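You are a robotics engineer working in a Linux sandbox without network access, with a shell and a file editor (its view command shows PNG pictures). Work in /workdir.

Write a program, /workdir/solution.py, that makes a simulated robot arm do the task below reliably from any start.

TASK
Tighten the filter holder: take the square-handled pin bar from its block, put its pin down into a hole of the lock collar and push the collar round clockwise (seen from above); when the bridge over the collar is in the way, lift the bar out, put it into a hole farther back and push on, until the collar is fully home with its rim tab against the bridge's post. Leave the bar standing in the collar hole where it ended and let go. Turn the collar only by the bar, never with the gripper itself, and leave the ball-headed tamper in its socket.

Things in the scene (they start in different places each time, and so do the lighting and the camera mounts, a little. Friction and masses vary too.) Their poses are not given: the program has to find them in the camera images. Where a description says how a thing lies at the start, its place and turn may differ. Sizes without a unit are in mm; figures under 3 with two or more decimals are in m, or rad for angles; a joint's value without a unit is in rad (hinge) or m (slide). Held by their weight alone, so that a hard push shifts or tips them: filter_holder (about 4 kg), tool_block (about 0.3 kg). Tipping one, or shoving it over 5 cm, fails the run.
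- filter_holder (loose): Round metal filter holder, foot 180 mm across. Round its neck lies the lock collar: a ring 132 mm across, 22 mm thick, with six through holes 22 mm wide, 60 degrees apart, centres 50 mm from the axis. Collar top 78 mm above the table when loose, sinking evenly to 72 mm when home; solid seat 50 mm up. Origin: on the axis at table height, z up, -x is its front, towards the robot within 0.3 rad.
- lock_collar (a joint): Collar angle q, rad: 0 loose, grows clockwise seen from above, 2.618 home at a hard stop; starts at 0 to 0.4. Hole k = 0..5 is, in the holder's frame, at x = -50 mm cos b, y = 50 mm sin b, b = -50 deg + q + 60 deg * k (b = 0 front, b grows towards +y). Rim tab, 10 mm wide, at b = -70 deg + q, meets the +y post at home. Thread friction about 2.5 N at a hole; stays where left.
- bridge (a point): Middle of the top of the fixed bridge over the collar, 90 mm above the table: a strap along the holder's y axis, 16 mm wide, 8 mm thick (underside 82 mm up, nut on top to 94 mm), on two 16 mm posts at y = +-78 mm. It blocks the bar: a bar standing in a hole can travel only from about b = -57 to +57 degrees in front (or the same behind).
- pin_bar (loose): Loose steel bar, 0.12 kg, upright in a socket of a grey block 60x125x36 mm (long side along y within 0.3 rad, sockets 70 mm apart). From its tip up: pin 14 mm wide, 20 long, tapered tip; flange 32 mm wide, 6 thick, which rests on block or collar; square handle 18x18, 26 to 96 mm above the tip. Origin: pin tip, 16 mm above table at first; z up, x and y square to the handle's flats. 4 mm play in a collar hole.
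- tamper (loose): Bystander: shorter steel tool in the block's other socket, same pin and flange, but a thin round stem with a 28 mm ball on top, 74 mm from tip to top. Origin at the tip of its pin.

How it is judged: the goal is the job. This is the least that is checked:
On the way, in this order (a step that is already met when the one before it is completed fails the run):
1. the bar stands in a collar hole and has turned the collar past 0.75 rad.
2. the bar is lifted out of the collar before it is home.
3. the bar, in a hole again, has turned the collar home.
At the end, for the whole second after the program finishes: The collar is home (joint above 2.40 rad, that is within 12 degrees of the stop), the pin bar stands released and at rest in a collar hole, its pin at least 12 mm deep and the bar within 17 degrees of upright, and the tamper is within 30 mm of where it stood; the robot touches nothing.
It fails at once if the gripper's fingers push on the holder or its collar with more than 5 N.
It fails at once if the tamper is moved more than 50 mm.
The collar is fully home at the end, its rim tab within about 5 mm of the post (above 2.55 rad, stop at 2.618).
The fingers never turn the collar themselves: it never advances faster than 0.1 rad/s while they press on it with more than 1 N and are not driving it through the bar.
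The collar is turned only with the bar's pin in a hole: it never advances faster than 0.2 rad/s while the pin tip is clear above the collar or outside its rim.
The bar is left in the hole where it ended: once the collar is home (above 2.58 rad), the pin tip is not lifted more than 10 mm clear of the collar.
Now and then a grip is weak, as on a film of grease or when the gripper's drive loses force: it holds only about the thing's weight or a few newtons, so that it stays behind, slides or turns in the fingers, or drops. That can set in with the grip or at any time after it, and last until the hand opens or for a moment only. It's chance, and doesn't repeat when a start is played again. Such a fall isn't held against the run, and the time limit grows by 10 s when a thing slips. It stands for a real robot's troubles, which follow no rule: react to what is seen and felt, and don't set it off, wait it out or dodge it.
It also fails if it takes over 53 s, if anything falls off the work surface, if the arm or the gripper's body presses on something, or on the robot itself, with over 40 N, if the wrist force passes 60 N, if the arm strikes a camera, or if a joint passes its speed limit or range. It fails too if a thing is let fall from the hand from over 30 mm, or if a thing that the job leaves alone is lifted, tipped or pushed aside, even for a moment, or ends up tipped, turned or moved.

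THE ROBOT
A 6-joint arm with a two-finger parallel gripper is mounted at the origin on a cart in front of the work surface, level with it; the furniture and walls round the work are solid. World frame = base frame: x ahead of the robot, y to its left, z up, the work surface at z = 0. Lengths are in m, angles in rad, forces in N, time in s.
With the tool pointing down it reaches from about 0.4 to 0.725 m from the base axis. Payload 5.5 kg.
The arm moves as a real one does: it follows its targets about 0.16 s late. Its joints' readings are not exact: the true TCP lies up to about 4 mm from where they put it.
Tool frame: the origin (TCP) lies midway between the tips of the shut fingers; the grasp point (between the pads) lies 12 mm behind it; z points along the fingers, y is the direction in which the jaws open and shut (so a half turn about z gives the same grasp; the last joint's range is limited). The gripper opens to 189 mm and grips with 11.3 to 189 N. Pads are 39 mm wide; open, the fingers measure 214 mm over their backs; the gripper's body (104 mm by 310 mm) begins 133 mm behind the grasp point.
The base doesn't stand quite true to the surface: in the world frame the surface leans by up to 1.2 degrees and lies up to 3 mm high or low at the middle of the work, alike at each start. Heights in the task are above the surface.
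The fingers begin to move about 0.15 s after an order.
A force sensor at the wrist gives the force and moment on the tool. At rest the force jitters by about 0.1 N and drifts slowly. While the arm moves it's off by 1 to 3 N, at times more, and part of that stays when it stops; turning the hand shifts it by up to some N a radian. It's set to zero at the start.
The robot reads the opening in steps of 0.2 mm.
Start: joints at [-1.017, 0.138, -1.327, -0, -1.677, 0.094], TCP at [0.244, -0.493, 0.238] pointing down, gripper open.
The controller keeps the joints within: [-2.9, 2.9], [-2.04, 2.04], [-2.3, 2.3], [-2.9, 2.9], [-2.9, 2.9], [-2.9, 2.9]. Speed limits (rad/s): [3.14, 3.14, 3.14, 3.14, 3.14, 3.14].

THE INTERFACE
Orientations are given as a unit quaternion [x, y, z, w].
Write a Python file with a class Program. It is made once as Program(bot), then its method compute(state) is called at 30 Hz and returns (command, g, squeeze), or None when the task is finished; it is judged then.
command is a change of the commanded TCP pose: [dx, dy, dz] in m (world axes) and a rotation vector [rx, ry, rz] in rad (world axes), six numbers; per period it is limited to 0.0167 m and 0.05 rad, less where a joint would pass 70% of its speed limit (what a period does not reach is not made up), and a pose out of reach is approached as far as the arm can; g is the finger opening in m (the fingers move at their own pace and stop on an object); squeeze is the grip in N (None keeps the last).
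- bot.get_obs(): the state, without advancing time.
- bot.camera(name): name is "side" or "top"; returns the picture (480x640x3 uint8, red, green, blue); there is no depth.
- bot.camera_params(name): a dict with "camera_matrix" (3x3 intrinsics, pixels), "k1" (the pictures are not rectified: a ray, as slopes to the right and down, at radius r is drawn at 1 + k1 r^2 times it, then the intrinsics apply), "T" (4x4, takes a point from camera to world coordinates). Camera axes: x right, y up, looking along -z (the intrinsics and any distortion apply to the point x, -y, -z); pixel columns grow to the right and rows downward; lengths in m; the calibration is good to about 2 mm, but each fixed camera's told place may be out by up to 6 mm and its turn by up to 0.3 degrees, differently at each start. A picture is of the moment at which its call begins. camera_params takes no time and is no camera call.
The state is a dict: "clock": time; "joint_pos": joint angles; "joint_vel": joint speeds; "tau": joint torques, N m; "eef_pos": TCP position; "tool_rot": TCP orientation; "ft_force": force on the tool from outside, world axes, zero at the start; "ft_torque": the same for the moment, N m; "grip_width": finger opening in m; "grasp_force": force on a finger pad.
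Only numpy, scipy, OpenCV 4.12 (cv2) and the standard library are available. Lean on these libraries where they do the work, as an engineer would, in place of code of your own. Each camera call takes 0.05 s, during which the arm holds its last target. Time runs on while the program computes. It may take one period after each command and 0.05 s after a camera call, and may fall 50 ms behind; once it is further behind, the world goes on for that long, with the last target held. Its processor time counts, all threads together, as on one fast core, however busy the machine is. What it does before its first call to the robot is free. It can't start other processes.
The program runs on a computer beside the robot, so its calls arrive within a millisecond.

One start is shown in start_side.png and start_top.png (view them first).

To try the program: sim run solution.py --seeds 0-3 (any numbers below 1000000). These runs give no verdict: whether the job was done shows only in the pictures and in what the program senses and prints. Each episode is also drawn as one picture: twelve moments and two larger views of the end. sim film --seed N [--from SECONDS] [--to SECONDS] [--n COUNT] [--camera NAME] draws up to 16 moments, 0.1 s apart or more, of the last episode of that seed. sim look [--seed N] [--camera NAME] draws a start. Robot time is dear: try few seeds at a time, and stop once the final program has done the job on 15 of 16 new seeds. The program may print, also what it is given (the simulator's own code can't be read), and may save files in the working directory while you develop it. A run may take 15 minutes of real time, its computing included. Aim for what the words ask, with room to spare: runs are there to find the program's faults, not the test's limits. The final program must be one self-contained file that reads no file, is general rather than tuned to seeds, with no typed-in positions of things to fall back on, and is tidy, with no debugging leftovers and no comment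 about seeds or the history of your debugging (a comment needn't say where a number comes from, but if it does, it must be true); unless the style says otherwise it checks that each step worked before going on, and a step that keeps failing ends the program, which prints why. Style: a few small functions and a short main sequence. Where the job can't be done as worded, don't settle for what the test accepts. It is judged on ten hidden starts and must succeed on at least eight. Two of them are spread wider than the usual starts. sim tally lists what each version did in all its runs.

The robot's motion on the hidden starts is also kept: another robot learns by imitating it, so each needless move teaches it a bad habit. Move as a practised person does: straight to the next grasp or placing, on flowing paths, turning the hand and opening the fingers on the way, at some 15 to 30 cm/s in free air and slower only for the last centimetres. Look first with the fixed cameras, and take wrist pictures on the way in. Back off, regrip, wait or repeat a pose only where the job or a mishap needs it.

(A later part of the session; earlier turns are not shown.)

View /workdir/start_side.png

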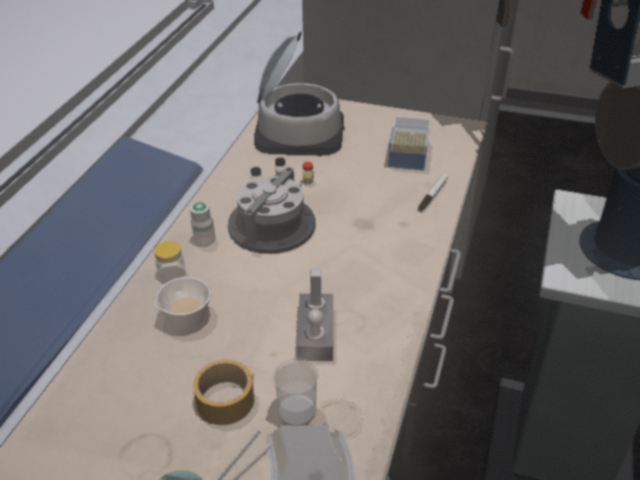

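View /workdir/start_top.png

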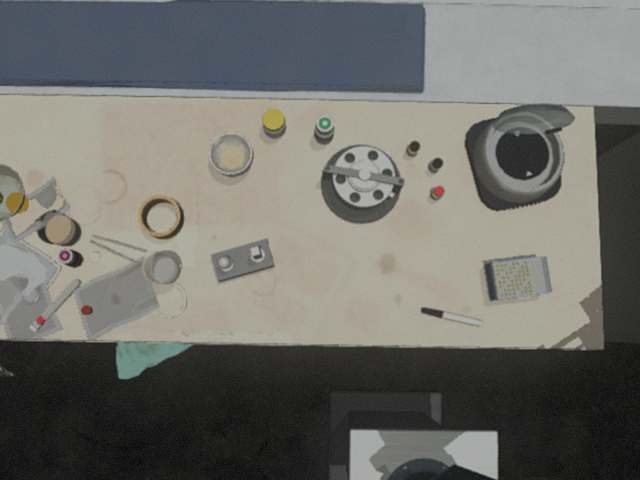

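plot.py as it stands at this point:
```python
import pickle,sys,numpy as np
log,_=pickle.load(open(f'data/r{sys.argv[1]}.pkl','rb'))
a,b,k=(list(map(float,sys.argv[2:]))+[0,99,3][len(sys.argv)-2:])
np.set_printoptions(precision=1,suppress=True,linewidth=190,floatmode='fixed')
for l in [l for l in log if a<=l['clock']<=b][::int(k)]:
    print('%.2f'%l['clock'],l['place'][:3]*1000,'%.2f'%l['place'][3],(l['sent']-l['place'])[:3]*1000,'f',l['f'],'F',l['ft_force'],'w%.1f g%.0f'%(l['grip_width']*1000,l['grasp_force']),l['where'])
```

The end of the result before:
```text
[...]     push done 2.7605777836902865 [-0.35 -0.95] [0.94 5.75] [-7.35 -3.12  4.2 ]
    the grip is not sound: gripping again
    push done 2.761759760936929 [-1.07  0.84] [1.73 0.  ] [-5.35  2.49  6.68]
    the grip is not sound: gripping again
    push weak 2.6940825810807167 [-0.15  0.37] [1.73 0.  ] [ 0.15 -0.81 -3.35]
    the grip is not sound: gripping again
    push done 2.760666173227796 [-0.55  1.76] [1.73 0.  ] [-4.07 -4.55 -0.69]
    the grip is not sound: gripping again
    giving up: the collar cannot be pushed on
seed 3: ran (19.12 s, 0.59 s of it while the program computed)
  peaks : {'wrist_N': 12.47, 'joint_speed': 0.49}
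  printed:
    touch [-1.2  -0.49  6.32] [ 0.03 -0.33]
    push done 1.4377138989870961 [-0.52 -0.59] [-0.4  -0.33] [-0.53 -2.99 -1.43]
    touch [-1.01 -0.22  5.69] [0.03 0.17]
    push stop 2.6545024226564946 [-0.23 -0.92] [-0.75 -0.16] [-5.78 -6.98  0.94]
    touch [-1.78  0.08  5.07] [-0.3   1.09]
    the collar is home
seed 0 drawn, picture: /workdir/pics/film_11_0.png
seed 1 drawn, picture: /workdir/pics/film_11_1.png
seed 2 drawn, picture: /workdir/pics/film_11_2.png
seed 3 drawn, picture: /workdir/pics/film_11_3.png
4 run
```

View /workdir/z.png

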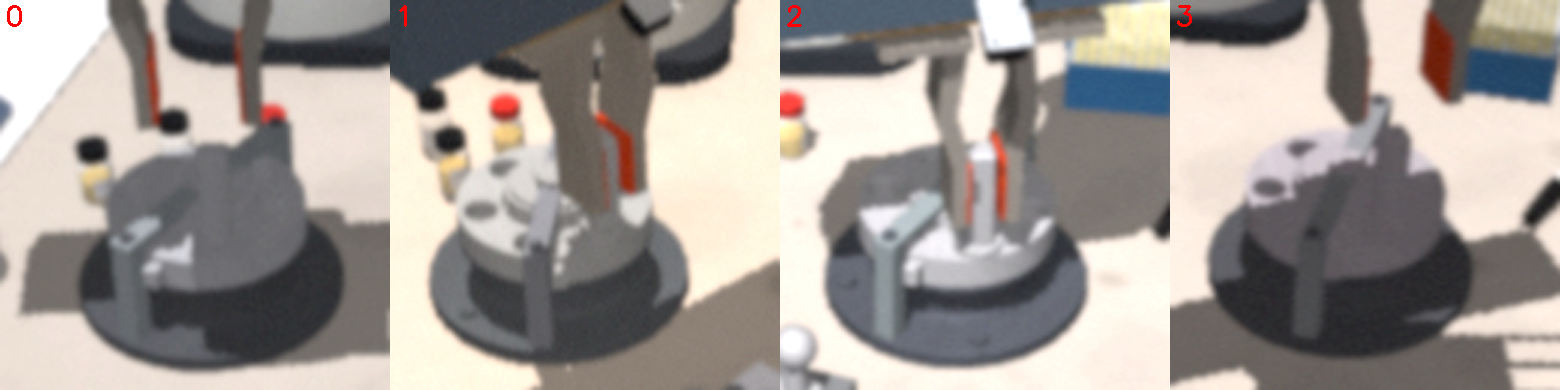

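```bash
cd /workdir; python3 plot.py 1 8.5 19 3 | cut -c1-175; echo; python3 plot.py 2 9 20 3| cut -c1-175
```

```text
8.52 [638.8  72.2 108.1] 0.97 [-0.0  0.1 -3.3] f [-0.4  0.0 -2.1] F [-0.7  3.2 -0.7] w18.5 g16 stroke/seat/touch_down/move
8.62 [638.8  72.2 106.5] 0.97 [-0.0  0.1 -3.4] f [-0.8 -0.9  2.4] F [-1.0  2.2  3.7] w18.5 g16 stroke/seat/touch_down/move
8.72 [639.0  72.2 105.9] 0.97 [-0.7  0.3  3.1] f [-2.1 -2.0 11.5] F [-2.3  1.0 12.8] w18.5 g16 stroke/drive/push
8.82 [639.0  72.2 105.9] 0.97 [-3.5  2.3  4.3] f [-2.3 -2.0 12.0] F [-2.6  0.5 13.3] w18.5 g16 stroke/drive/push
8.92 [638.8  72.2 106.3] 0.94 [-7.3  6.0  4.7] f [0.4 0.3 3.5] F [0.6 3.5 4.9] w18.4 g16 stroke/drive/push
9.02 [636.2  73.4 107.1] 0.86 [-8.3  9.4  4.0] f [-0.2 -0.2 -2.9] F [ 0.1  2.0 -1.6] w17.7 g70 stroke/drive/push
9.12 [632.4  76.7 107.7] 0.77 [-7.8 11.0  3.0] f [ 5.1 -0.2 -2.7] F [ 4.6  2.5 -1.3] w17.7 g70 stroke/drive/push
9.22 [628.2  80.9 107.8] 0.66 [-6.0 12.1  2.5] f [ 6.1 -0.0 -2.4] F [ 6.0  2.8 -1.1] w17.7 g70 stroke/drive/push
9.32 [624.9  85.7 107.6] 0.55 [-4.7 12.7  2.5] f [ 4.1 -1.7 -2.4] F [ 4.1  1.3 -1.1] w17.7 g70 stroke/drive/push
9.42 [622.2  90.8 107.3] 0.44 [-3.8 13.0  2.7] f [ 3.6 -2.2 -2.5] F [ 3.5  0.9 -1.2] w17.7 g70 stroke/drive/push
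9.52 [620.1  96.1 107.1] 0.33 [-3.1 13.2  2.8] f [ 3.2 -2.7 -2.2] F [ 3.2  0.1 -0.8] w17.7 g70 stroke/drive/push
9.62 [618.4 101.4 107.0] 0.22 [-2.0 13.5  2.7] f [ 3.2 -3.1 -2.0] F [ 3.2 -0.5 -0.6] w17.7 g70 stroke/drive/push
9.72 [617.3 106.9 106.8] 0.11 [-1.0 13.7  2.6] f [ 3.4 -3.4 -2.6] F [ 4.0 -1.2 -1.2] w17.7 g70 stroke/drive/push
9.82 [616.5 112.4 106.8] 0.00 [ 0.6 13.8  2.1] f [ 4.8 -3.9 -2.4] F [ 5.8 -1.6 -1.1] w17.7 g70 stroke/drive/push
9.92 [615.5 117.6 106.6] -0.11 [ 4.1 14.1  1.9] f [ 4.6 -4.5 -0.6] F [ 4.8 -2.2  0.7] w17.7 g70 stroke/drive/push
10.02 [615.0 122.7 104.5] -0.22 [ 8.4 14.0  5.6] f [-0.7 -3.3  1.2] F [-0.6 -1.3  2.6] w17.7 g70 stroke/drive/push
10.12 [618.7 128.3 104.8] -0.33 [ 4.9 12.4  5.5] f [ 0.7 -3.5  0.4] F [ 2.2 -2.1  1.7] w17.7 g70 stroke/drive/push
10.22 [620.6 132.9 105.0] -0.42 [-0.0  0.0  0.0] f [ 1.7 -4.5 -2.5] F [ 3.0 -3.1 -1.2] w17.7 g70 lift_out/move
10.32 [620.6 134.7 104.9] -0.47 [-0.2 -1.7  1.7] f [-0.6 -2.4 -1.3] F [-0.2 -1.3  0.1] w17.9 g16 lift_out/move
10.42 [620.6 134.2 104.8] -0.43 [-0.7 -1.0  8.9] f [ 0.0  0.1 -2.0] F [ 1.2  1.2 -0.6] w17.9 g16 lift_out/move
10.52 [620.7 134.0 106.5] -0.40 [-1.1 -0.7 21.0] f [-0.6  1.0 -2.7] F [ 1.7  2.0 -1.4] w17.9 g16 lift_out/move
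10.62 [617.0 132.8 111.4] -0.37 [ 2.7  0.4 32.2] f [-0.8 -0.1 -7.0] F [ 0.0  1.1 -5.6] w17.9 g16 lift_out/move
10.72 [617.2 132.9 126.5] -0.36 [ 2.4  0.4 31.6] f [-0.3  0.1 -2.8] F [ 0.2  0.9 -1.5] w17.9 g16 lift_out/wait
10.82 [618.5 133.3 143.9] -0.35 [ 1.2 -0.1 20.8] f [-0.3  0.0 -1.3] F [0.2 2.0 0.1] w17.9 g16 move
10.92 [619.4 133.4 156.9] -0.35 [ 0.6 -1.8  8.0] f [-0.3  0.0  0.2] F [1.0 1.6 1.5] w17.9 g16 move
11.02 [619.8 132.6 162.7] -0.34 [ 1.1 -6.2  1.2] f [-0.4  0.3 -0.9] F [0.5 1.9 0.4] w17.9 g16 move
11.12 [620.3 129.7 163.9] -0.28 [  2.0 -10.1  -1.3] f [-0.4  0.3 -1.8] F [ 0.7  2.1 -0.5] w17.9 g16 move
11.22 [621.3 124.5 163.9] -0.17 [  2.2 -11.7  -2.6] f [-0.4  0.1 -1.9] F [ 0.7  2.5 -0.5] w17.9 g16 move
11.32 [622.5 118.2 163.9] -0.04 [  2.3 -12.2  -3.9] f [-0.3  0.1 -1.9] F [ 0.7  3.5 -0.6] w17.9 g16 move
11.42 [623.8 111.5 163.9] 0.10 [  2.3 -12.3  -5.2] f [-0.8 -0.1 -3.1] F [ 0.2  2.2 -1.8] w17.9 g16 move
11.52 [626.1 105.0 163.9] 0.24 [  1.3 -12.5  -6.5] f [-0.4  0.0 -2.5] F [ 0.8  1.8 -1.1] w17.9 g16 move
11.62 [628.4  98.4 163.9] 0.38 [  0.3 -12.5  -8.1] f [-0.4  0.0 -2.8] F [-0.5  2.4 -1.4] w17.9 g16 stroke/move
11.72 [630.3  91.8 163.5] 0.52 [ -0.8 -10.0 -12.5] f [-0.4 -0.1 -1.8] F [ 0.5  1.5 -0.4] w17.9 g16 stroke/move
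11.82 [631.5  86.2 161.2] 0.63 [ -1.9  -5.1 -19.1] f [ 0.0 -0.2  0.6] F [0.5 2.3 0.2] w17.9 g16 stroke/seat/touch_down/move
11.92 [632.3  83.1 155.9] 0.69 [ -2.7  -2.0 -21.1] f [ 0.0 -0.1  0.2] F [ 0.1  2.6 -0.2] w17.9 g16 stroke/seat/touch_down/move
12.02 [632.6  82.0 148.6] 0.72 [ -3.1  -0.9 -18.1] f [ 0.0 -0.0  0.2] F [ 1.0  2.2 -0.2] w17.9 g16 stroke/seat/touch_down/move
12.12 [631.8  81.6 140.4] 0.72 [ -2.2  -0.5 -13.5] f [-0.0  0.1 -1.4] F [ 0.3  3.2 -1.8] w17.9 g16 stroke/seat/touch_down/move
12.22 [630.8  81.4 133.7] 0.73 [ -1.3  -0.3 -10.4] f [ 0.0  0.1 -0.7] F [ 0.4  3.1 -1.1] w17.9 g16 stroke/seat/touch_down/move
12.32 [630.3  81.3 128.5] 0.73 [-0.7 -0.1 -8.7] f [ 0.0  0.1 -0.9] F [ 0.1  2.8 -1.3] w17.9 g16 stroke/seat/touch_down/move
12.42 [629.9  81.2 124.1] 0.73 [-0.4 -0.1 -7.9] f [ 0.1  0.2 -0.2] F [-0.1  2.6 -0.6] w17.9 g16 stroke/seat/touch_down/move
12.52 [629.8  81.1 120.0] 0.73 [-0.2 -0.0 -7.3] f [0.1 0.2 0.0] F [-0.2  3.2 -0.4] w17.9 g16 stroke/seat/touch_down/move
12.62 [629.7  81.1 116.2] 0.73 [-0.1 -0.0 -6.3] f [ 0.1  0.2 -0.3] F [ 0.3  3.0 -0.7] w17.9 g16 stroke/seat/touch_down/move
12.72 [629.6  81.1 112.8] 0.73 [-1.9 -1.7  3.0] f [-0.9 -0.3  5.6] F [-1.4  2.3  5.2] w17.9 g16 stroke/seat/wait
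12.82 [629.6  80.8 112.0] 0.73 [-1.8 -1.3  3.9] f [-1.7  2.1 13.7] F [-2.3  4.6 13.4] w17.9 g16 stroke/seat/wait
12.92 [629.7  80.2 112.2] 0.73 [-2.0 -0.7  3.6] f [0.2 1.2 6.4] F [-0.2  3.7  6.1] w17.9 g16 stroke/seat/wait
13.02 [629.5  79.8 112.6] 0.73 [-1.8 -0.4  3.2] f [0.6 0.3 1.3] F [0.7 2.8 0.9] w17.9 g16 stroke/seat/touch_down/move
13.12 [628.5  79.5 113.4] 0.73 [-0.8 -0.1  1.6] f [-0.0  0.1 -0.6] F [ 0.1  3.1 -1.0] w17.9 g16 stroke/seat/touch_down/move
13.22 [628.4  79.5 114.3] 0.73 [-0.6 -0.0 -1.8] f [1.1 0.3 0.8] F [2.4 2.9 0.4] w17.9 g16 stroke/seat/touch_down/move
13.32 [627.2  79.2 113.6] 0.73 [ 0.5  0.2 -3.7] f [ 0.2  0.2 -0.1] F [ 0.4  3.4 -0.5] w17.9 g16 stroke/seat/touch_down/move
13.42 [625.9  78.9 111.7] 0.73 [ 1.8  0.5 -3.6] f [-0.1  0.1 -0.8] F [-0.5  2.7 -1.1] w17.9 g16 stroke/seat/touch_down/move
13.52 [626.7  79.1 110.0] 0.73 [ 1.0  0.3 -3.5] f [ 0.1  0.2 -0.5] F [ 0.2  3.3 -0.9] w17.9 g16 stroke/seat/touch_down/move
13.62 [627.2  79.2 108.5] 0.73 [ 0.5  0.2 -3.6] f [ 0.1  0.1 -0.9] F [ 0.0  2.9 -1.3] w17.9 g16 stroke/seat/touch_down/move
13.72 [627.5  79.3 107.2] 0.73 [ 0.2  0.2 -3.9] f [ 0.1  0.1 -0.8] F [-0.3  2.8 -1.2] w17.9 g16 stroke/seat/touch_down/move
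13.82 [627.8  79.3 105.9] 0.73 [-0.0  0.1 -4.3] f [ 0.1  0.2 -0.9] F [ 0.4  2.9 -1.3] w17.9 g16 stroke/seat/touch_down/move
13.92 [628.0  79.4 104.6] 0.73 [-0.2  0.1 -4.6] f [ 0.1  0.2 -0.6] F [-0.0  3.2 -0.9] w17.9 g16 stroke/seat/touch_down/move
14.02 [628.1  79.4 103.4] 0.73 [-0.4  0.0 -5.0] f [-0.8 -0.1  2.7] F [-0.5  2.6  2.3] w17.9 g16 stroke/seat/touch_down/move
14.12 [628.3  79.4 102.7] 0.73 [-0.7  0.4  3.1] f [-1.8 -0.5 11.5] F [-1.5  1.8 11.1] w17.9 g16 stroke/drive/push
14.22 [628.1  79.4 102.7] 0.73 [-2.6  3.2  4.3] f [1.6 0.9 9.7] F [2.0 3.3 9.4] w17.9 g16 stroke/drive/push
14.32 [626.7  79.2 102.7] 0.69 [-3.4  9.0  5.4] f [1.0 0.0 8.4] F [0.9 1.8 8.0] w17.9 g16 stroke/drive/push
14.42 [625.7  81.5 104.2] 0.62 [-5.2 11.9  3.6] f [ 0.6 -0.4 -1.7] F [ 0.1  1.9 -2.0] w17.7 g70 stroke/drive/push
14.52 [624.6  85.7 105.8] 0.52 [-7.7 12.1  0.4] f [-0.5 -6.0 -0.8] F [-0.4 -2.5 -1.2] w17.7 g70 stroke/drive/push
14.62 [620.8  90.1 105.6] 0.42 [-5.2 13.6  0.0] f [ 6.3 -1.3 -0.5] F [ 5.2  1.4 -0.9] w17.7 g70 stroke/drive/push
14.72 [618.3  95.3 105.0] 0.31 [-3.4 14.4  0.4] f [ 5.0 -2.1  0.4] F [4.4 0.0 0.0] w17.7 g70 stroke/drive/push
14.82 [616.6 100.9 104.4] 0.20 [-2.1 14.6  1.0] f [ 4.0 -2.7 -0.3] F [ 3.9 -0.7 -0.7] w17.7 g70 stroke/drive/push
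14.92 [615.6 106.6 104.3] 0.09 [-1.0 14.7  0.7] f [ 3.7 -3.1 -0.8] F [ 3.8 -0.7 -1.2] w17.7 g70 stroke/drive/push
15.02 [614.6 112.2 104.3] -0.02 [ 1.4 15.0  0.2] f [ 5.4 -3.7 -0.5] F [ 5.3 -2.4 -0.9] w17.7 g70 stroke/drive/push
15.12 [613.2 117.5 102.9] -0.13 [ 6.1 15.2  2.2] f [ 3.1 -4.3 -0.7] F [ 1.4 -2.7 -1.0] w17.7 g70 stroke/drive/push
15.22 [614.9 123.1 102.0] -0.24 [ 5.8 13.4  4.2] f [-0.0 -2.6  3.6] F [-0.3 -1.1  3.3] w17.7 g70 stroke/drive/push
15.32 [617.8 128.2 102.5] -0.33 [ 2.2 10.7  3.4] f [ 0.4 -3.1  0.2] F [ 1.5 -1.0 -0.2] w17.7 g70 stroke/drive/push
15.42 [618.5 131.7 102.7] -0.40 [2.0 8.8 3.1] f [ 2.7 -4.2 -0.3] F [ 3.4 -2.8 -0.6] w17.7 g70 stroke/drive/push
15.52 [618.8 134.0 102.7] -0.45 [2.6 7.9 3.0] f [ 2.6 -4.2 -0.5] F [ 2.8 -2.5 -0.9] w17.7 g70 stroke/drive/push
15.62 [619.4 135.7 102.6] -0.48 [3.0 7.6 3.0] f [ 2.2 -4.0 -0.5] F [ 2.3 -2.8 -0.8] w17.7 g70 stroke/drive/push
15.72 [620.2 137.2 102.5] -0.52 [3.1 7.5 3.1] f [ 1.3 -3.7 -0.3] F [ 1.8 -2.3 -0.7] w17.7 g70 stroke/drive/push
15.82 [621.0 138.6 102.4] -0.55 [3.1 7.6 3.2] f [ 0.8 -3.4 -0.5] F [ 1.3 -2.4 -0.9] w17.7 g70 stroke/drive/push
15.92 [621.7 140.0 102.3] -0.58 [3.2 7.7 3.2] f [ 0.6 -6.4 -0.2] F [ 1.2 -4.6 -0.6] w17.7 g70 stroke/drive/push
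16.02 [622.3 141.1 102.2] -0.61 [3.6 7.9 3.3] f [ 0.4 -7.1  0.6] F [ 0.8 -5.9  0.2] w17.7 g70 stroke/drive/push
16.12 [623.1 142.4 102.2] -0.64 [3.9 7.8 3.3] f [-1.0 -7.3  0.5] F [-0.7 -6.2  0.1] w17.7 g70 stroke/drive/push
16.22 [623.9 143.7 102.1] -0.68 [4.3 7.8 3.3] f [-2.7 -7.0  1.6] F [-2.3 -6.0  1.2] w17.7 g70 stroke/drive/push
16.32 [624.8 144.9 102.1] -0.71 [4.5 7.8 3.3] f [-4.1 -6.6  2.5] F [-2.9 -5.0  2.2] w17.7 g70 stroke/drive/push
16.42 [625.8 146.2 102.0] -0.74 [4.4 7.7 3.3] f [-4.8 -6.2  2.8] F [-3.9 -5.1  2.4] w17.7 g70 stroke/drive/push
16.52 [626.5 147.1 101.9] -0.77 [-0.6 -0.8  0.1] f [-5.4 -4.6  2.6] F [-6.7 -4.4  2.2] w17.7 g70 stroke/drive/move
16.62 [626.5 146.7 101.9] -0.76 [-1.7 -1.7  0.1] f [-1.7 -0.4  4.1] F [-1.0  0.2  3.7] w17.9 g16 stroke/drive/regrip/grip/wait
16.72 [626.2 145.8 101.9] -0.75 [-2.2 -1.8  0.1] f [0.4 0.1 0.7] F [0.7 0.6 0.3] w19.0 g0 stroke/drive/regrip/grip/wait
16.82 [625.0 144.6 101.8] -0.75 [-1.1 -0.7  0.2] f [ 0.1 -0.4 -0.8] F [-0.0  0.5  0.0] w40.5 g0 stroke/drive/regrip/grip/move
16.92 [624.4 143.8 102.1] -0.75 [-0.5  0.1 -0.2] f [ 0.1 -0.4 -0.6] F [0.5 0.4 0.2] w48.8 g0 stroke/drive/regrip/grip/move
17.02 [624.2 143.5 102.2] -0.74 [-0.3  0.5 -0.9] f [ 0.1 -0.4 -0.7] F [0.6 0.6 0.1] w49.8 g0 stroke/drive/regrip/grip/wait
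17.12 [624.2 143.3 102.0] -0.68 [-0.3  0.6 -1.0] f [ 0.1 -0.4 -1.0] F [ 0.8  0.8 -0.2] w48.8 g0 stroke/drive/regrip/grip/wait
17.22 [624.2 143.3 101.6] -0.62 [-0.3  0.6 -0.7] f [ 0.1 -0.4 -1.1] F [ 0.7  1.0 -0.3] w26.9 g0 stroke/drive/regrip/grip/wait
17.32 [624.2 143.3 101.5] -0.59 [-0.8  0.9  0.7] f [ 0.3 -0.7  0.7] F [0.9 0.3 1.5] w19.0 g16 stroke/drive/push
17.42 [624.3 143.3 101.6] -0.58 [-1.0  1.3  1.1] f [ 0.1 -0.4 -0.7] F [0.5 0.9 0.2] w18.2 g70 stroke/drive/push
17.52 [624.5 143.4 102.2] -0.57 [-0.9  2.4  0.5] f [-1.0  0.3 -1.9] F [-0.1  1.4 -1.1] w18.2 g70 stroke/drive/push
17.62 [624.5 143.4 102.3] -0.58 [-0.3  3.9  0.7] f [-1.1  0.7 -1.9] F [-0.6  2.0 -1.0] w18.2 g70 stroke/drive/push
17.72 [624.0 143.4 102.3] -0.61 [1.1 5.3 0.9] f [ 0.3 -0.6 -2.1] F [ 1.2  0.7 -1.3] w18.2 g70 stroke/drive/push
17.82 [623.0 144.2 102.4] -0.64 [4.3 5.2 1.1] f [-0.2 -0.4 -2.4] F [-0.2  0.7 -1.6] w18.2 g70 stroke/drive/push
17.92 [624.1 145.3 102.9] -0.67 [4.3 5.3 0.3] f [ 0.1 -0.3 -1.8] F [ 0.9  0.9 -1.0] w18.2 g70 stroke/drive/push
18.02 [625.6 146.2 102.9] -0.70 [3.6 5.9 0.1] f [ 0.3 -3.4 -1.8] F [ 0.7 -2.0 -0.9] w18.2 g70 stroke/drive/push
18.12 [626.2 146.9 102.6] -0.73 [-0.2 -0.3  0.1] f [-1.5 -8.9 -0.5] F [-0.3 -6.9  0.3] w18.2 g70 stroke/drive/move
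18.22 [626.2 147.1 102.6] -0.74 [-1.0 -1.5  0.1] f [-4.1 -0.0 -3.8] F [-2.4  1.4 -3.0] w18.0 g16 stroke/drive/regrip/grip/wait
18.32 [625.9 146.8 103.6] -0.73 [-1.7 -2.6 -0.9] f [-1.8  0.7 -2.3] F [-0.9  1.8 -1.4] w18.0 g16 stroke/drive/regrip/grip/wait
18.42 [625.2 145.9 104.0] -0.72 [-1.2 -2.0 -1.2] f [ 0.2 -0.3 -0.6] F [0.3 0.4 0.2] w32.1 g0 stroke/drive/regrip/grip/wait
18.52 [624.5 144.9 103.8] -0.72 [-0.6 -1.0 -1.2] f [ 0.4 -0.3  0.3] F [0.4 0.5 0.2] w47.6 g0 stroke/drive/regrip/grip/move
18.62 [624.1 144.3 103.4] -0.71 [-0.2 -0.4 -1.8] f [ 0.4 -0.3  0.1] F [0.8 0.8 0.0] w49.6 g0 stroke/drive/regrip/grip/wait
18.72 [624.0 144.0 102.8] -0.68 [-0.1 -0.1 -1.9] f [ 0.4 -0.3  0.2] F [0.8 0.4 0.1] w48.8 g0 stroke/drive/regrip/grip/wait
18.82 [624.0 143.9 102.2] -0.62 [-0.1 -0.0 -1.3] f [ 0.4 -0.3 -0.0] F [ 0.6  0.6 -0.1] w26.9 g0 stroke/drive/regrip/grip/wait
18.92 [624.1 143.9 101.9] -0.59 [-0.2  0.0 -0.2] f [ 0.4 -0.8  2.7] F [ 0.5 -0.0  2.6] w18.5 g16 stroke/drive/push

9.01 [479.6  67.5 105.7] 0.35 [-0.0  0.1 -3.3] f [ 0.0  0.1 -1.3] F [-0.4  0.9 -1.0] w18.2 g16 stroke/seat/touch_down/move
9.11 [479.6  67.5 104.3] 0.35 [-0.0  0.0  1.7] f [-1.5 -0.7  8.2] F [-2.0 -0.1  8.5] w18.2 g16 stroke/drive/push
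9.21 [479.8  67.6 103.8] 0.35 [-0.7  1.2  3.7] f [-1.3  0.3  9.1] F [-1.8  0.6  9.4] w18.0 g16 stroke/drive/push
9.31 [479.7  67.5 103.8] 0.34 [-1.8  5.5  4.9] f [0.6 0.7 9.2] F [0.5 1.0 9.5] w18.0 g16 stroke/drive/push
9.41 [478.2  68.3 103.8] 0.30 [-0.3 10.7  6.1] f [ 0.8 -1.2  9.5] F [ 0.3 -1.0  9.8] w18.0 g16 stroke/drive/push
9.51 [476.6  71.9 103.8] 0.21 [ 2.0 13.2  7.1] f [ 3.9 -2.1  6.6] F [ 3.0 -2.5  6.9] w17.9 g16 stroke/drive/push
9.61 [476.0  77.0 105.0] 0.11 [ 3.0 13.8  5.6] f [ 2.7 -2.9 -1.3] F [ 1.9 -2.8 -1.0] w17.7 g70 stroke/drive/push
9.71 [476.3  82.7 105.8] 0.00 [ 3.0 13.8  4.1] f [ 2.6 -3.3 -1.3] F [ 3.0 -3.3 -1.0] w17.7 g70 stroke/drive/push
9.81 [476.5  88.2 105.6] -0.11 [ 4.2 13.8  4.1] f [ 2.7 -3.7 -1.6] F [ 2.3 -3.2 -1.3] w17.7 g70 stroke/drive/push
9.91 [477.0  93.7 105.3] -0.22 [ 5.9 13.7  4.3] f [ 3.1 -4.1 -0.6] F [ 2.5 -4.0 -0.3] w17.7 g70 stroke/drive/push
10.01 [478.2  99.0 105.1] -0.33 [ 7.2 13.4  4.4] f [ 1.7 -4.1 -0.1] F [ 0.8 -2.9  0.2] w17.7 g70 stroke/drive/push
10.11 [480.2 104.2 104.8] -0.44 [ 8.2 13.1  4.6] f [ 1.0 -4.1 -1.4] F [ 0.9 -3.8 -1.1] w17.7 g70 stroke/drive/push
10.21 [482.6 109.1 104.6] -0.55 [ 9.0 12.8  4.6] f [ 0.6 -4.2 -1.2] F [ 0.1 -3.8 -1.0] w17.7 g70 stroke/drive/push
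10.31 [485.5 113.8 104.5] -0.66 [ 9.9 12.3  4.6] f [ 0.1 -4.3 -1.4] F [ 0.4 -4.0 -1.1] w17.7 g70 stroke/drive/push
10.41 [488.9 118.2 104.3] -0.77 [10.5 11.5  4.5] f [-0.3 -4.3 -0.9] F [-0.6 -4.0 -0.6] w17.7 g70 stroke/drive/push
10.51 [492.6 122.2 104.0] -0.87 [9.2 9.6 4.5] f [-0.4 -4.5 -0.5] F [-0.2 -3.7 -0.2] w17.7 g70 stroke/drive/push
10.61 [495.8 125.3 103.8] -0.96 [-0.0  0.0  0.1] f [ 0.2 -5.0 -1.3] F [ 0.7 -4.5 -1.1] w17.7 g70 lift_out/move
10.71 [496.7 126.2 103.6] -0.99 [-1.0 -0.8  2.5] f [-1.9 -2.9 -4.2] F [-2.7 -2.2 -3.9] w17.9 g16 lift_out/move
10.81 [496.7 126.2 104.6] -0.96 [-1.2 -0.5 11.2] f [-0.8 -2.8 -2.5] F [-1.5 -2.6 -2.2] w17.9 g16 lift_out/move
10.91 [496.2 126.1 107.1] -0.92 [-0.8 -0.3 24.0] f [ 1.0  0.3 -1.5] F [ 2.1  0.3 -1.2] w17.9 g16 lift_out/move
11.01 [492.8 124.8 114.7] -0.90 [ 2.6  0.9 32.5] f [-0.3  0.0 -4.2] F [-0.8 -0.6 -3.9] w17.9 g16 lift_out/wait
11.11 [493.5 125.1 130.8] -0.88 [ 1.9  0.7 28.8] f [ 0.1  0.2 -1.2] F [-1.0  0.4 -0.9] w17.9 g16 lift_out/wait
11.21 [494.7 125.5 147.1] -0.88 [ 0.7  0.0 16.2] f [0.1 0.2 0.9] F [ 0.4 -0.2  1.2] w17.9 g16 move
11.31 [495.3 125.7 157.7] -0.88 [-0.9 -2.9  5.2] f [0.2 0.2 1.1] F [ 0.2 -0.1  1.4] w17.9 g16 move
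11.41 [495.0 124.7 161.6] -0.85 [-2.7 -7.7  0.2] f [ 0.1  0.4 -0.8] F [ 0.3  0.6 -0.5] w17.9 g16 move
11.51 [495.8 121.9 164.4] -0.77 [ -5.8 -11.5  -3.9] f [-0.1  0.4 -1.9] F [-0.1  0.9 -1.7] w17.9 g16 move
11.61 [495.6 117.0 166.2] -0.65 [ -7.9 -13.1  -7.1] f [ 0.2  0.3 -1.0] F [ 0.4  1.0 -0.8] w17.9 g16 move
11.71 [492.6 110.4 165.4] -0.52 [ -7.3 -13.1  -7.5] f [-0.0  0.1 -0.9] F [ 0.2  0.9 -0.6] w18.0 g10 move
11.81 [489.7 103.7 164.1] -0.38 [ -6.6 -12.9  -7.6] f [-0.1  0.1 -0.8] F [ 0.2 -0.0 -0.6] w17.9 g16 move
11.91 [487.5  97.1 162.8] -0.24 [ -6.7 -13.0  -7.6] f [ 0.0  0.1 -1.2] F [ 0.4  0.8 -0.9] w17.9 g16 move
12.01 [485.2  90.5 161.5] -0.10 [ -6.5 -12.2  -8.6] f [-0.0  0.1 -1.0] F [-0.1  0.4 -0.7] w17.9 g16 stroke/move
12.11 [483.0  84.2 159.9] 0.03 [ -5.3  -8.6 -13.4] f [-0.1 -0.1 -1.2] F [-0.3  0.4 -1.0] w17.9 g16 stroke/move
12.21 [481.5  79.6 156.2] 0.13 [ -3.8  -4.2 -18.7] f [-0.1 -0.2  0.9] F [ 0.3 -0.6 -0.0] w17.9 g16 stroke/seat/touch_down/move
12.31 [480.8  77.4 149.4] 0.18 [ -3.1  -2.0 -18.0] f [ 0.0 -0.1 -0.3] F [ 0.2  0.2 -1.2] w17.9 g16 stroke/seat/touch_down/move
12.41 [480.3  76.5 141.6] 0.19 [ -2.7  -1.1 -14.0] f [ 0.1  0.1 -0.6] F [-0.2  0.9 -1.5] w17.9 g16 stroke/seat/touch_down/move
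12.51 [479.5  76.1 135.2] 0.20 [ -1.9  -0.7 -11.2] f [ 0.0  0.1 -0.7] F [ 0.0  0.1 -1.6] w17.9 g16 stroke/seat/touch_down/move
12.61 [479.0  75.8 130.5] 0.20 [ -1.4  -0.4 -10.1] f [ 0.1  0.1 -0.0] F [-0.2  0.1 -1.0] w17.9 g16 stroke/seat/touch_down/move
12.71 [478.6  75.6 125.9] 0.20 [-0.9 -0.2 -9.1] f [0.1 0.1 0.3] F [-0.0  0.4 -0.6] w17.9 g16 stroke/seat/touch_down/move
12.81 [478.2  75.5 121.4] 0.20 [-0.5 -0.1 -8.2] f [0.1 0.1 0.1] F [-0.3  0.9 -0.8] w17.9 g16 stroke/seat/touch_down/move
12.91 [477.9  75.4 117.3] 0.20 [-0.3  0.0 -7.4] f [ 0.1  0.1 -0.4] F [-0.1  0.9 -1.3] w17.9 g16 stroke/seat/touch_down/move
13.01 [477.8  75.3 113.4] 0.20 [-0.2  0.1 -5.9] f [ 0.1  0.1 -0.5] F [ 0.0  1.0 -1.5] w17.9 g16 stroke/seat/touch_down/move
13.11 [477.7  75.3 110.2] 0.20 [-0.1  0.1 -4.4] f [ 0.1  0.2 -0.3] F [ 0.3  0.6 -1.2] w17.9 g16 stroke/seat/touch_down/move
13.21 [477.7  75.3 107.9] 0.20 [-0.0  0.1 -3.7] f [ 0.1  0.1 -0.5] F [-0.1  0.6 -1.4] w17.9 g16 stroke/seat/touch_down/move
13.31 [477.8  75.3 106.4] 0.20 [-2.5 -0.5  3.4] f [-2.1 -0.0 12.4] F [-2.2  0.3 11.5] w17.9 g16 stroke/seat/wait
13.41 [477.8  75.3 106.5] 0.20 [-2.6 -0.5  3.3] f [-1.3  0.0 11.4] F [-1.4  0.2 10.5] w17.9 g16 stroke/seat/wait
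13.51 [477.6  75.3 107.3] 0.20 [-2.4 -0.5  2.5] f [0.7 0.2 3.2] F [0.6 0.9 2.3] w17.9 g16 stroke/seat/wait
13.61 [476.5  75.0 107.9] 0.20 [-1.3 -0.2  1.7] f [ 0.0  0.1 -0.5] F [-0.4  0.5 -1.5] w17.9 g16 stroke/seat/touch_down/move
13.71 [476.0  74.8 108.7] 0.20 [-0.8 -0.1 -0.1] f [ 0.8  0.3 -0.3] F [ 0.3  0.9 -1.2] w17.9 g16 stroke/seat/touch_down/move
13.81 [475.8  74.8 108.9] 0.20 [-0.5  0.0 -2.0] f [2.5 0.8 0.2] F [ 1.8  1.4 -0.7] w17.9 g16 stroke/seat/touch_down/move
13.91 [474.9  74.5 108.2] 0.20 [ 0.8  0.2 -2.9] f [4.8 1.1 0.5] F [ 4.1  1.6 -0.4] w17.9 g16 stroke/seat/touch_down/move
14.01 [474.4  74.4 107.2] 0.20 [ 1.5  0.4 -3.6] f [2.6 0.8 2.9] F [2.0 1.0 2.0] w17.9 g16 stroke/seat/touch_down/move
14.11 [474.6  74.5 106.5] 0.20 [-0.3  0.6  3.3] f [-1.4  0.1  7.1] F [-1.0  0.6  6.2] w17.7 g70 stroke/drive/push
14.21 [474.9  74.5 107.1] 0.20 [-1.3  4.1  3.4] f [-0.6 -0.0  4.5] F [-0.2  0.5  3.6] w17.7 g70 stroke/drive/push
14.31 [474.2  74.9 107.8] 0.16 [-0.5  9.7  2.8] f [ 5.0 -0.1 -0.2] F [ 4.7  0.1 -1.1] w17.7 g70 stroke/drive/push
14.41 [473.4  78.1 107.9] 0.09 [ 1.3 12.6  3.0] f [ 7.9 -2.3 -0.5] F [ 6.9 -2.3 -1.4] w17.7 g70 stroke/drive/push
14.51 [472.8  82.9 108.1] -0.01 [ 4.2 13.8  3.0] f [ 7.4 -2.8 -1.3] F [ 5.9 -2.4 -2.2] w17.7 g70 stroke/drive/push
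14.61 [473.1  88.4 108.4] -0.11 [ 6.5 14.0  2.3] f [ 3.4 -3.5 -0.3] F [ 2.7 -2.4 -1.2] w17.7 g70 stroke/drive/push
14.71 [474.6  94.0 108.2] -0.22 [ 7.3 14.0  2.4] f [ 1.8 -3.6 -0.2] F [ 1.9 -2.2 -1.1] w17.7 g70 stroke/drive/push
14.81 [476.7  99.5 108.0] -0.33 [ 7.3 13.9  2.5] f [ 1.6 -4.0 -0.3] F [ 1.3 -3.2 -1.2] w17.7 g70 stroke/drive/push
14.91 [478.7 104.9 107.9] -0.44 [ 8.0 13.6  2.4] f [ 1.2 -4.2  0.0] F [ 0.3 -3.4 -0.9] w17.7 g70 stroke/drive/push
15.01 [481.0 110.1 107.7] -0.55 [ 9.3 13.1  2.3] f [ 1.4 -4.8  0.0] F [ 0.7 -4.3 -0.9] w17.7 g70 stroke/drive/push
15.11 [483.9 114.9 107.6] -0.66 [10.1 12.1  2.3] f [ 1.1 -5.0  0.1] F [-0.2 -3.9 -0.8] w17.7 g70 stroke/drive/push
15.21 [487.2 119.3 107.3] -0.77 [ 9.2 10.1  2.3] f [ 0.3 -4.6  0.0] F [ 0.8 -3.0 -0.9] w17.7 g70 stroke/drive/push
15.31 [490.3 122.7 107.1] -0.85 [7.5 8.0 2.3] f [ 0.6 -4.7  1.0] F [ 0.5 -3.9  0.1] w17.7 g70 stroke/drive/push
15.41 [492.3 124.8 106.9] -0.91 [6.9 6.8 2.4] f [ 0.4 -4.6  0.7] F [ 0.4 -4.1 -0.2] w17.7 g70 stroke/drive/push
15.51 [493.9 126.2 106.7] -0.95 [6.7 6.3 2.5] f [-0.0 -4.2  0.7] F [-0.6 -3.3 -0.2] w17.7 g70 stroke/drive/push
15.61 [495.4 127.3 106.6] -0.99 [6.6 6.2 2.5] f [-0.5 -3.6  1.0] F [-0.8 -3.4  0.1] w17.7 g70 stroke/drive/push
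15.71 [496.8 128.3 106.5] -1.02 [6.6 6.2 2.5] f [-0.8 -3.3  0.9] F [-0.7 -3.1  0.0] w17.7 g70 stroke/drive/push
15.81 [498.2 129.3 106.5] -1.05 [6.6 6.2 2.4] f [-0.8 -3.5  1.0] F [-0.8 -2.9  0.1] w17.7 g70 stroke/drive/push
15.91 [499.6 130.3 106.4] -1.08 [6.6 6.1 2.4] f [-0.8 -3.9  1.2] F [-0.6 -3.1  0.3] w17.7 g70 stroke/drive/push
16.01 [500.8 131.0 106.1] -1.12 [6.9 6.2 2.8] f [-4.1 -7.8  2.2] F [-3.8 -7.5  1.2] w17.7 g70 stroke/drive/push
16.11 [502.4 131.9 106.1] -1.15 [6.9 5.9 2.8] f [-3.9 -7.2  2.4] F [-4.1 -6.6  1.5] w17.7 g70 stroke/drive/push
16.21 [503.9 132.6 106.1] -1.18 [7.0 5.7 2.6] f [-4.9 -5.2  2.7] F [-4.0 -5.0  1.8] w17.7 g70 stroke/drive/push
16.31 [505.2 133.2 106.0] -1.21 [7.3 5.7 2.6] f [-6.6 -4.3  4.2] F [-5.9 -4.0  3.3] w17.7 g70 stroke/drive/push
16.41 [506.7 133.9 106.0] -1.24 [7.3 5.7 2.6] f [-7.2 -3.3  4.4] F [-6.2 -3.5  3.4] w17.7 g70 stroke/drive/push
16.51 [507.8 134.4 105.9] -1.27 [-1.0 -0.4  0.1] f [-7.4 -2.6  4.5] F [-9.1 -3.6  3.6] w17.7 g70 stroke/drive/move
16.61 [507.4 134.2 106.7] -1.26 [-2.1 -0.8 -0.7] f [-0.6 -1.5  0.6] F [-1.1 -1.3 -0.3] w17.9 g16 stroke/drive/regrip/grip/wait
16.71 [506.6 133.9 106.7] -1.26 [-2.5 -1.0 -0.7] f [0.2 0.2 0.6] F [-0.3 -0.3 -0.3] w19.0 g0 stroke/drive/regrip/grip/wait
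16.81 [505.1 133.4 106.6] -1.26 [-1.2 -0.5 -0.6] f [-0.1  0.1  0.2] F [-0.1 -0.5 -0.1] w40.5 g0 stroke/drive/regrip/grip/move
16.91 [504.3 133.0 106.5] -1.25 [-0.4 -0.1 -1.9] f [-0.1  0.1  0.7] F [-0.0 -0.4  0.5] w48.8 g0 stroke/drive/regrip/grip/move
17.01 [504.1 133.0 105.9] -1.24 [-0.1 -0.1 -5.2] f [-0.1  0.1  0.6] F [ 0.3 -0.1  0.4] w49.8 g0 stroke/drive/regrip/grip/wait
17.11 [504.1 133.0 104.0] -1.19 [-0.2 -0.1 -5.7] f [-0.1  0.1  0.2] F [-0.0  0.3 -0.0] w50.0 g0 stroke/drive/regrip/grip/wait
17.21 [504.3 133.0 101.9] -1.14 [-0.3 -0.1 -3.7] f [-0.1  0.1 -0.3] F [-0.4  0.2 -0.6] w50.0 g0 stroke/drive/regrip/grip/wait
17.31 [504.3 133.1 100.7] -1.10 [-0.4 -0.2 -2.5] f [-0.1  0.1  0.2] F [0.3 0.1 0.0] w35.9 g0 stroke/drive/regrip/grip/wait
17.41 [504.4 133.1 100.3] -1.09 [-0.5 -0.2 -2.1] f [-0.4  0.1  1.5] F [-0.5  0.1  1.3] w19.4 g16 stroke/drive/regrip/grip/wait
17.51 [504.4 133.1 100.2] -1.09 [-0.5 -0.2 -2.0] f [-0.4  0.1  2.3] F [-0.3 -0.1  2.1] w19.4 g16 stroke/drive/regrip/grip/wait
17.61 [504.4 133.1 100.0] -1.09 [-0.5 -0.2 -1.8] f [-0.6  0.8  5.4] F [-0.7  0.5  5.2] w19.4 g16 stroke/drive/regrip/grip/wait
17.71 [504.4 133.1  99.7] -1.09 [-0.5 -0.2 -1.5] f [-0.8  1.4  8.8] F [-0.7  0.8  8.5] w19.4 g16 stroke/drive/regrip/grip/wait
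17.81 [504.4 133.1  99.7] -1.09 [-0.4 -0.2 -1.5] f [-0.8  1.5  9.5] F [-0.9  1.4  9.2] w19.4 g16 stroke/drive/regrip/grip/wait
17.91 [504.4 133.1  99.7] -1.09 [-0.4 -0.2 -1.5] f [-0.8  1.5  9.7] F [-1.1  1.4  9.5] w19.4 g16 stroke/drive/regrip/grip/wait
18.01 [504.4 133.1  99.7] -1.09 [-0.4 -0.2 -1.5] f [-0.8  1.5  9.5] F [-1.1  1.5  9.3] w19.4 g16 stroke/drive/regrip/grip/wait
18.11 [504.4 133.1  99.7] -1.09 [-0.4 -0.2 -1.5] f [-0.8  1.5  9.4] F [-1.0  1.5  9.2] w19.4 g16 stroke/drive/regrip/grip/wait
18.21 [504.4 133.1  99.7] -1.09 [-0.4 -0.2 -1.5] f [-0.8  1.5  9.5] F [-1.0  1.3  9.3] w19.4 g16 stroke/drive/regrip/grip/wait
18.31 [504.4 133.1  99.7] -1.09 [-0.4 -0.2 -1.5] f [-0.8  1.5  9.7] F [-0.8  1.5  9.5] w19.4 g16 stroke/drive/regrip/grip/wait
18.41 [504.4 133.1  99.7] -1.09 [-0.2 -0.0 -0.9] f [-0.8  1.5  9.7] F [-0.6  1.6  9.5] w19.4 g16 stroke/drive/push
18.51 [504.4 133.1  99.7] -1.09 [ 0.9  0.6 -0.6] f [-0.9  1.5  9.6] F [-1.1  1.4  9.4] w19.4 g16 stroke/drive/push
18.61 [504.1 133.0  99.0] -1.10 [2.8 1.4 1.0] f [-1.4  2.5 16.7] F [-2.0  2.3 16.5] w19.2 g16 stroke/drive/push
18.71 [504.0 133.0  97.8] -1.12 [4.4 2.2 4.1] f [-1.6  5.6 25.9] F [-2.2  5.3 25.7] w18.0 g16 stroke/drive/push
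18.81 [505.2 133.4  98.2] -1.15 [4.5 2.9 4.5] f [-4.5  3.6 17.1] F [-4.4  3.2 16.9] w17.9 g16 stroke/drive/push
18.91 [506.2 133.8  98.7] -1.19 [4.8 3.9 4.4] f [-4.1  3.1  9.8] F [-3.7  2.1  9.5] w17.9 g16 stroke/drive/push
19.01 [507.3 134.2  99.0] -1.22 [-0.0 -0.0 -0.0] f [-5.4  2.5  6.7] F [-5.0  2.0  6.5] w17.9 g16 stroke/drive/move
19.11 [507.5 134.3  99.0] -1.24 [-1.1 -0.2  0.0] f [-6.5  2.2  8.5] F [-6.3  1.5  8.3] w17.9 g16 stroke/drive/regrip/grip/wait
19.21 [507.0 134.1  98.8] -1.23 [-2.6 -0.3  0.2] f [-2.1  3.7 11.2] F [-2.3  3.3 10.9] w17.9 g16 stroke/drive/regrip/grip/wait
19.31 [505.8 133.6  98.1] -1.22 [-2.1  0.0  0.9] f [-0.0  0.2 -0.2] F [-0.1  0.1 -0.5] w24.5 g0 stroke/drive/regrip/grip/wait
19.41 [504.0 132.9  97.7] -1.22 [-0.4  0.7  1.3] f [ 0.0 -0.9 -2.8] F [-0.4 -0.4 -0.6] w45.2 g0 stroke/drive/regrip/grip/move
19.51 [503.6 132.8  98.2] -1.22 [-0.0  0.8  0.4] f [ 0.1 -0.8 -2.3] F [ 0.0 -0.1 -0.1] w49.5 g0 stroke/drive/regrip/grip/wait
19.61 [503.7 132.8  98.6] -1.20 [-0.0  0.8 -0.4] f [ 0.1 -0.8 -2.1] F [-0.1 -0.4  0.1] w50.0 g0 stroke/drive/regrip/grip/wait
19.71 [503.7 132.8  98.4] -1.15 [-0.0  0.8 -0.3] f [ 0.1 -0.8 -2.0] F [ 0.2 -0.5  0.2] w35.9 g0 stroke/drive/regrip/grip/wait
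19.81 [503.7 132.8  98.2] -1.11 [-0.0  0.8 -0.1] f [ 0.2 -1.1 -1.3] F [0.1 0.0 0.9] w19.7 g16 stroke/drive/regrip/grip/wait
19.91 [503.7 132.8  98.2] -1.10 [-0.0  0.8 -0.0] f [ 0.1 -1.2 -0.9] F [-0.1 -0.5  1.3] w19.7 g16 stroke/drive/regrip/grip/wait
```

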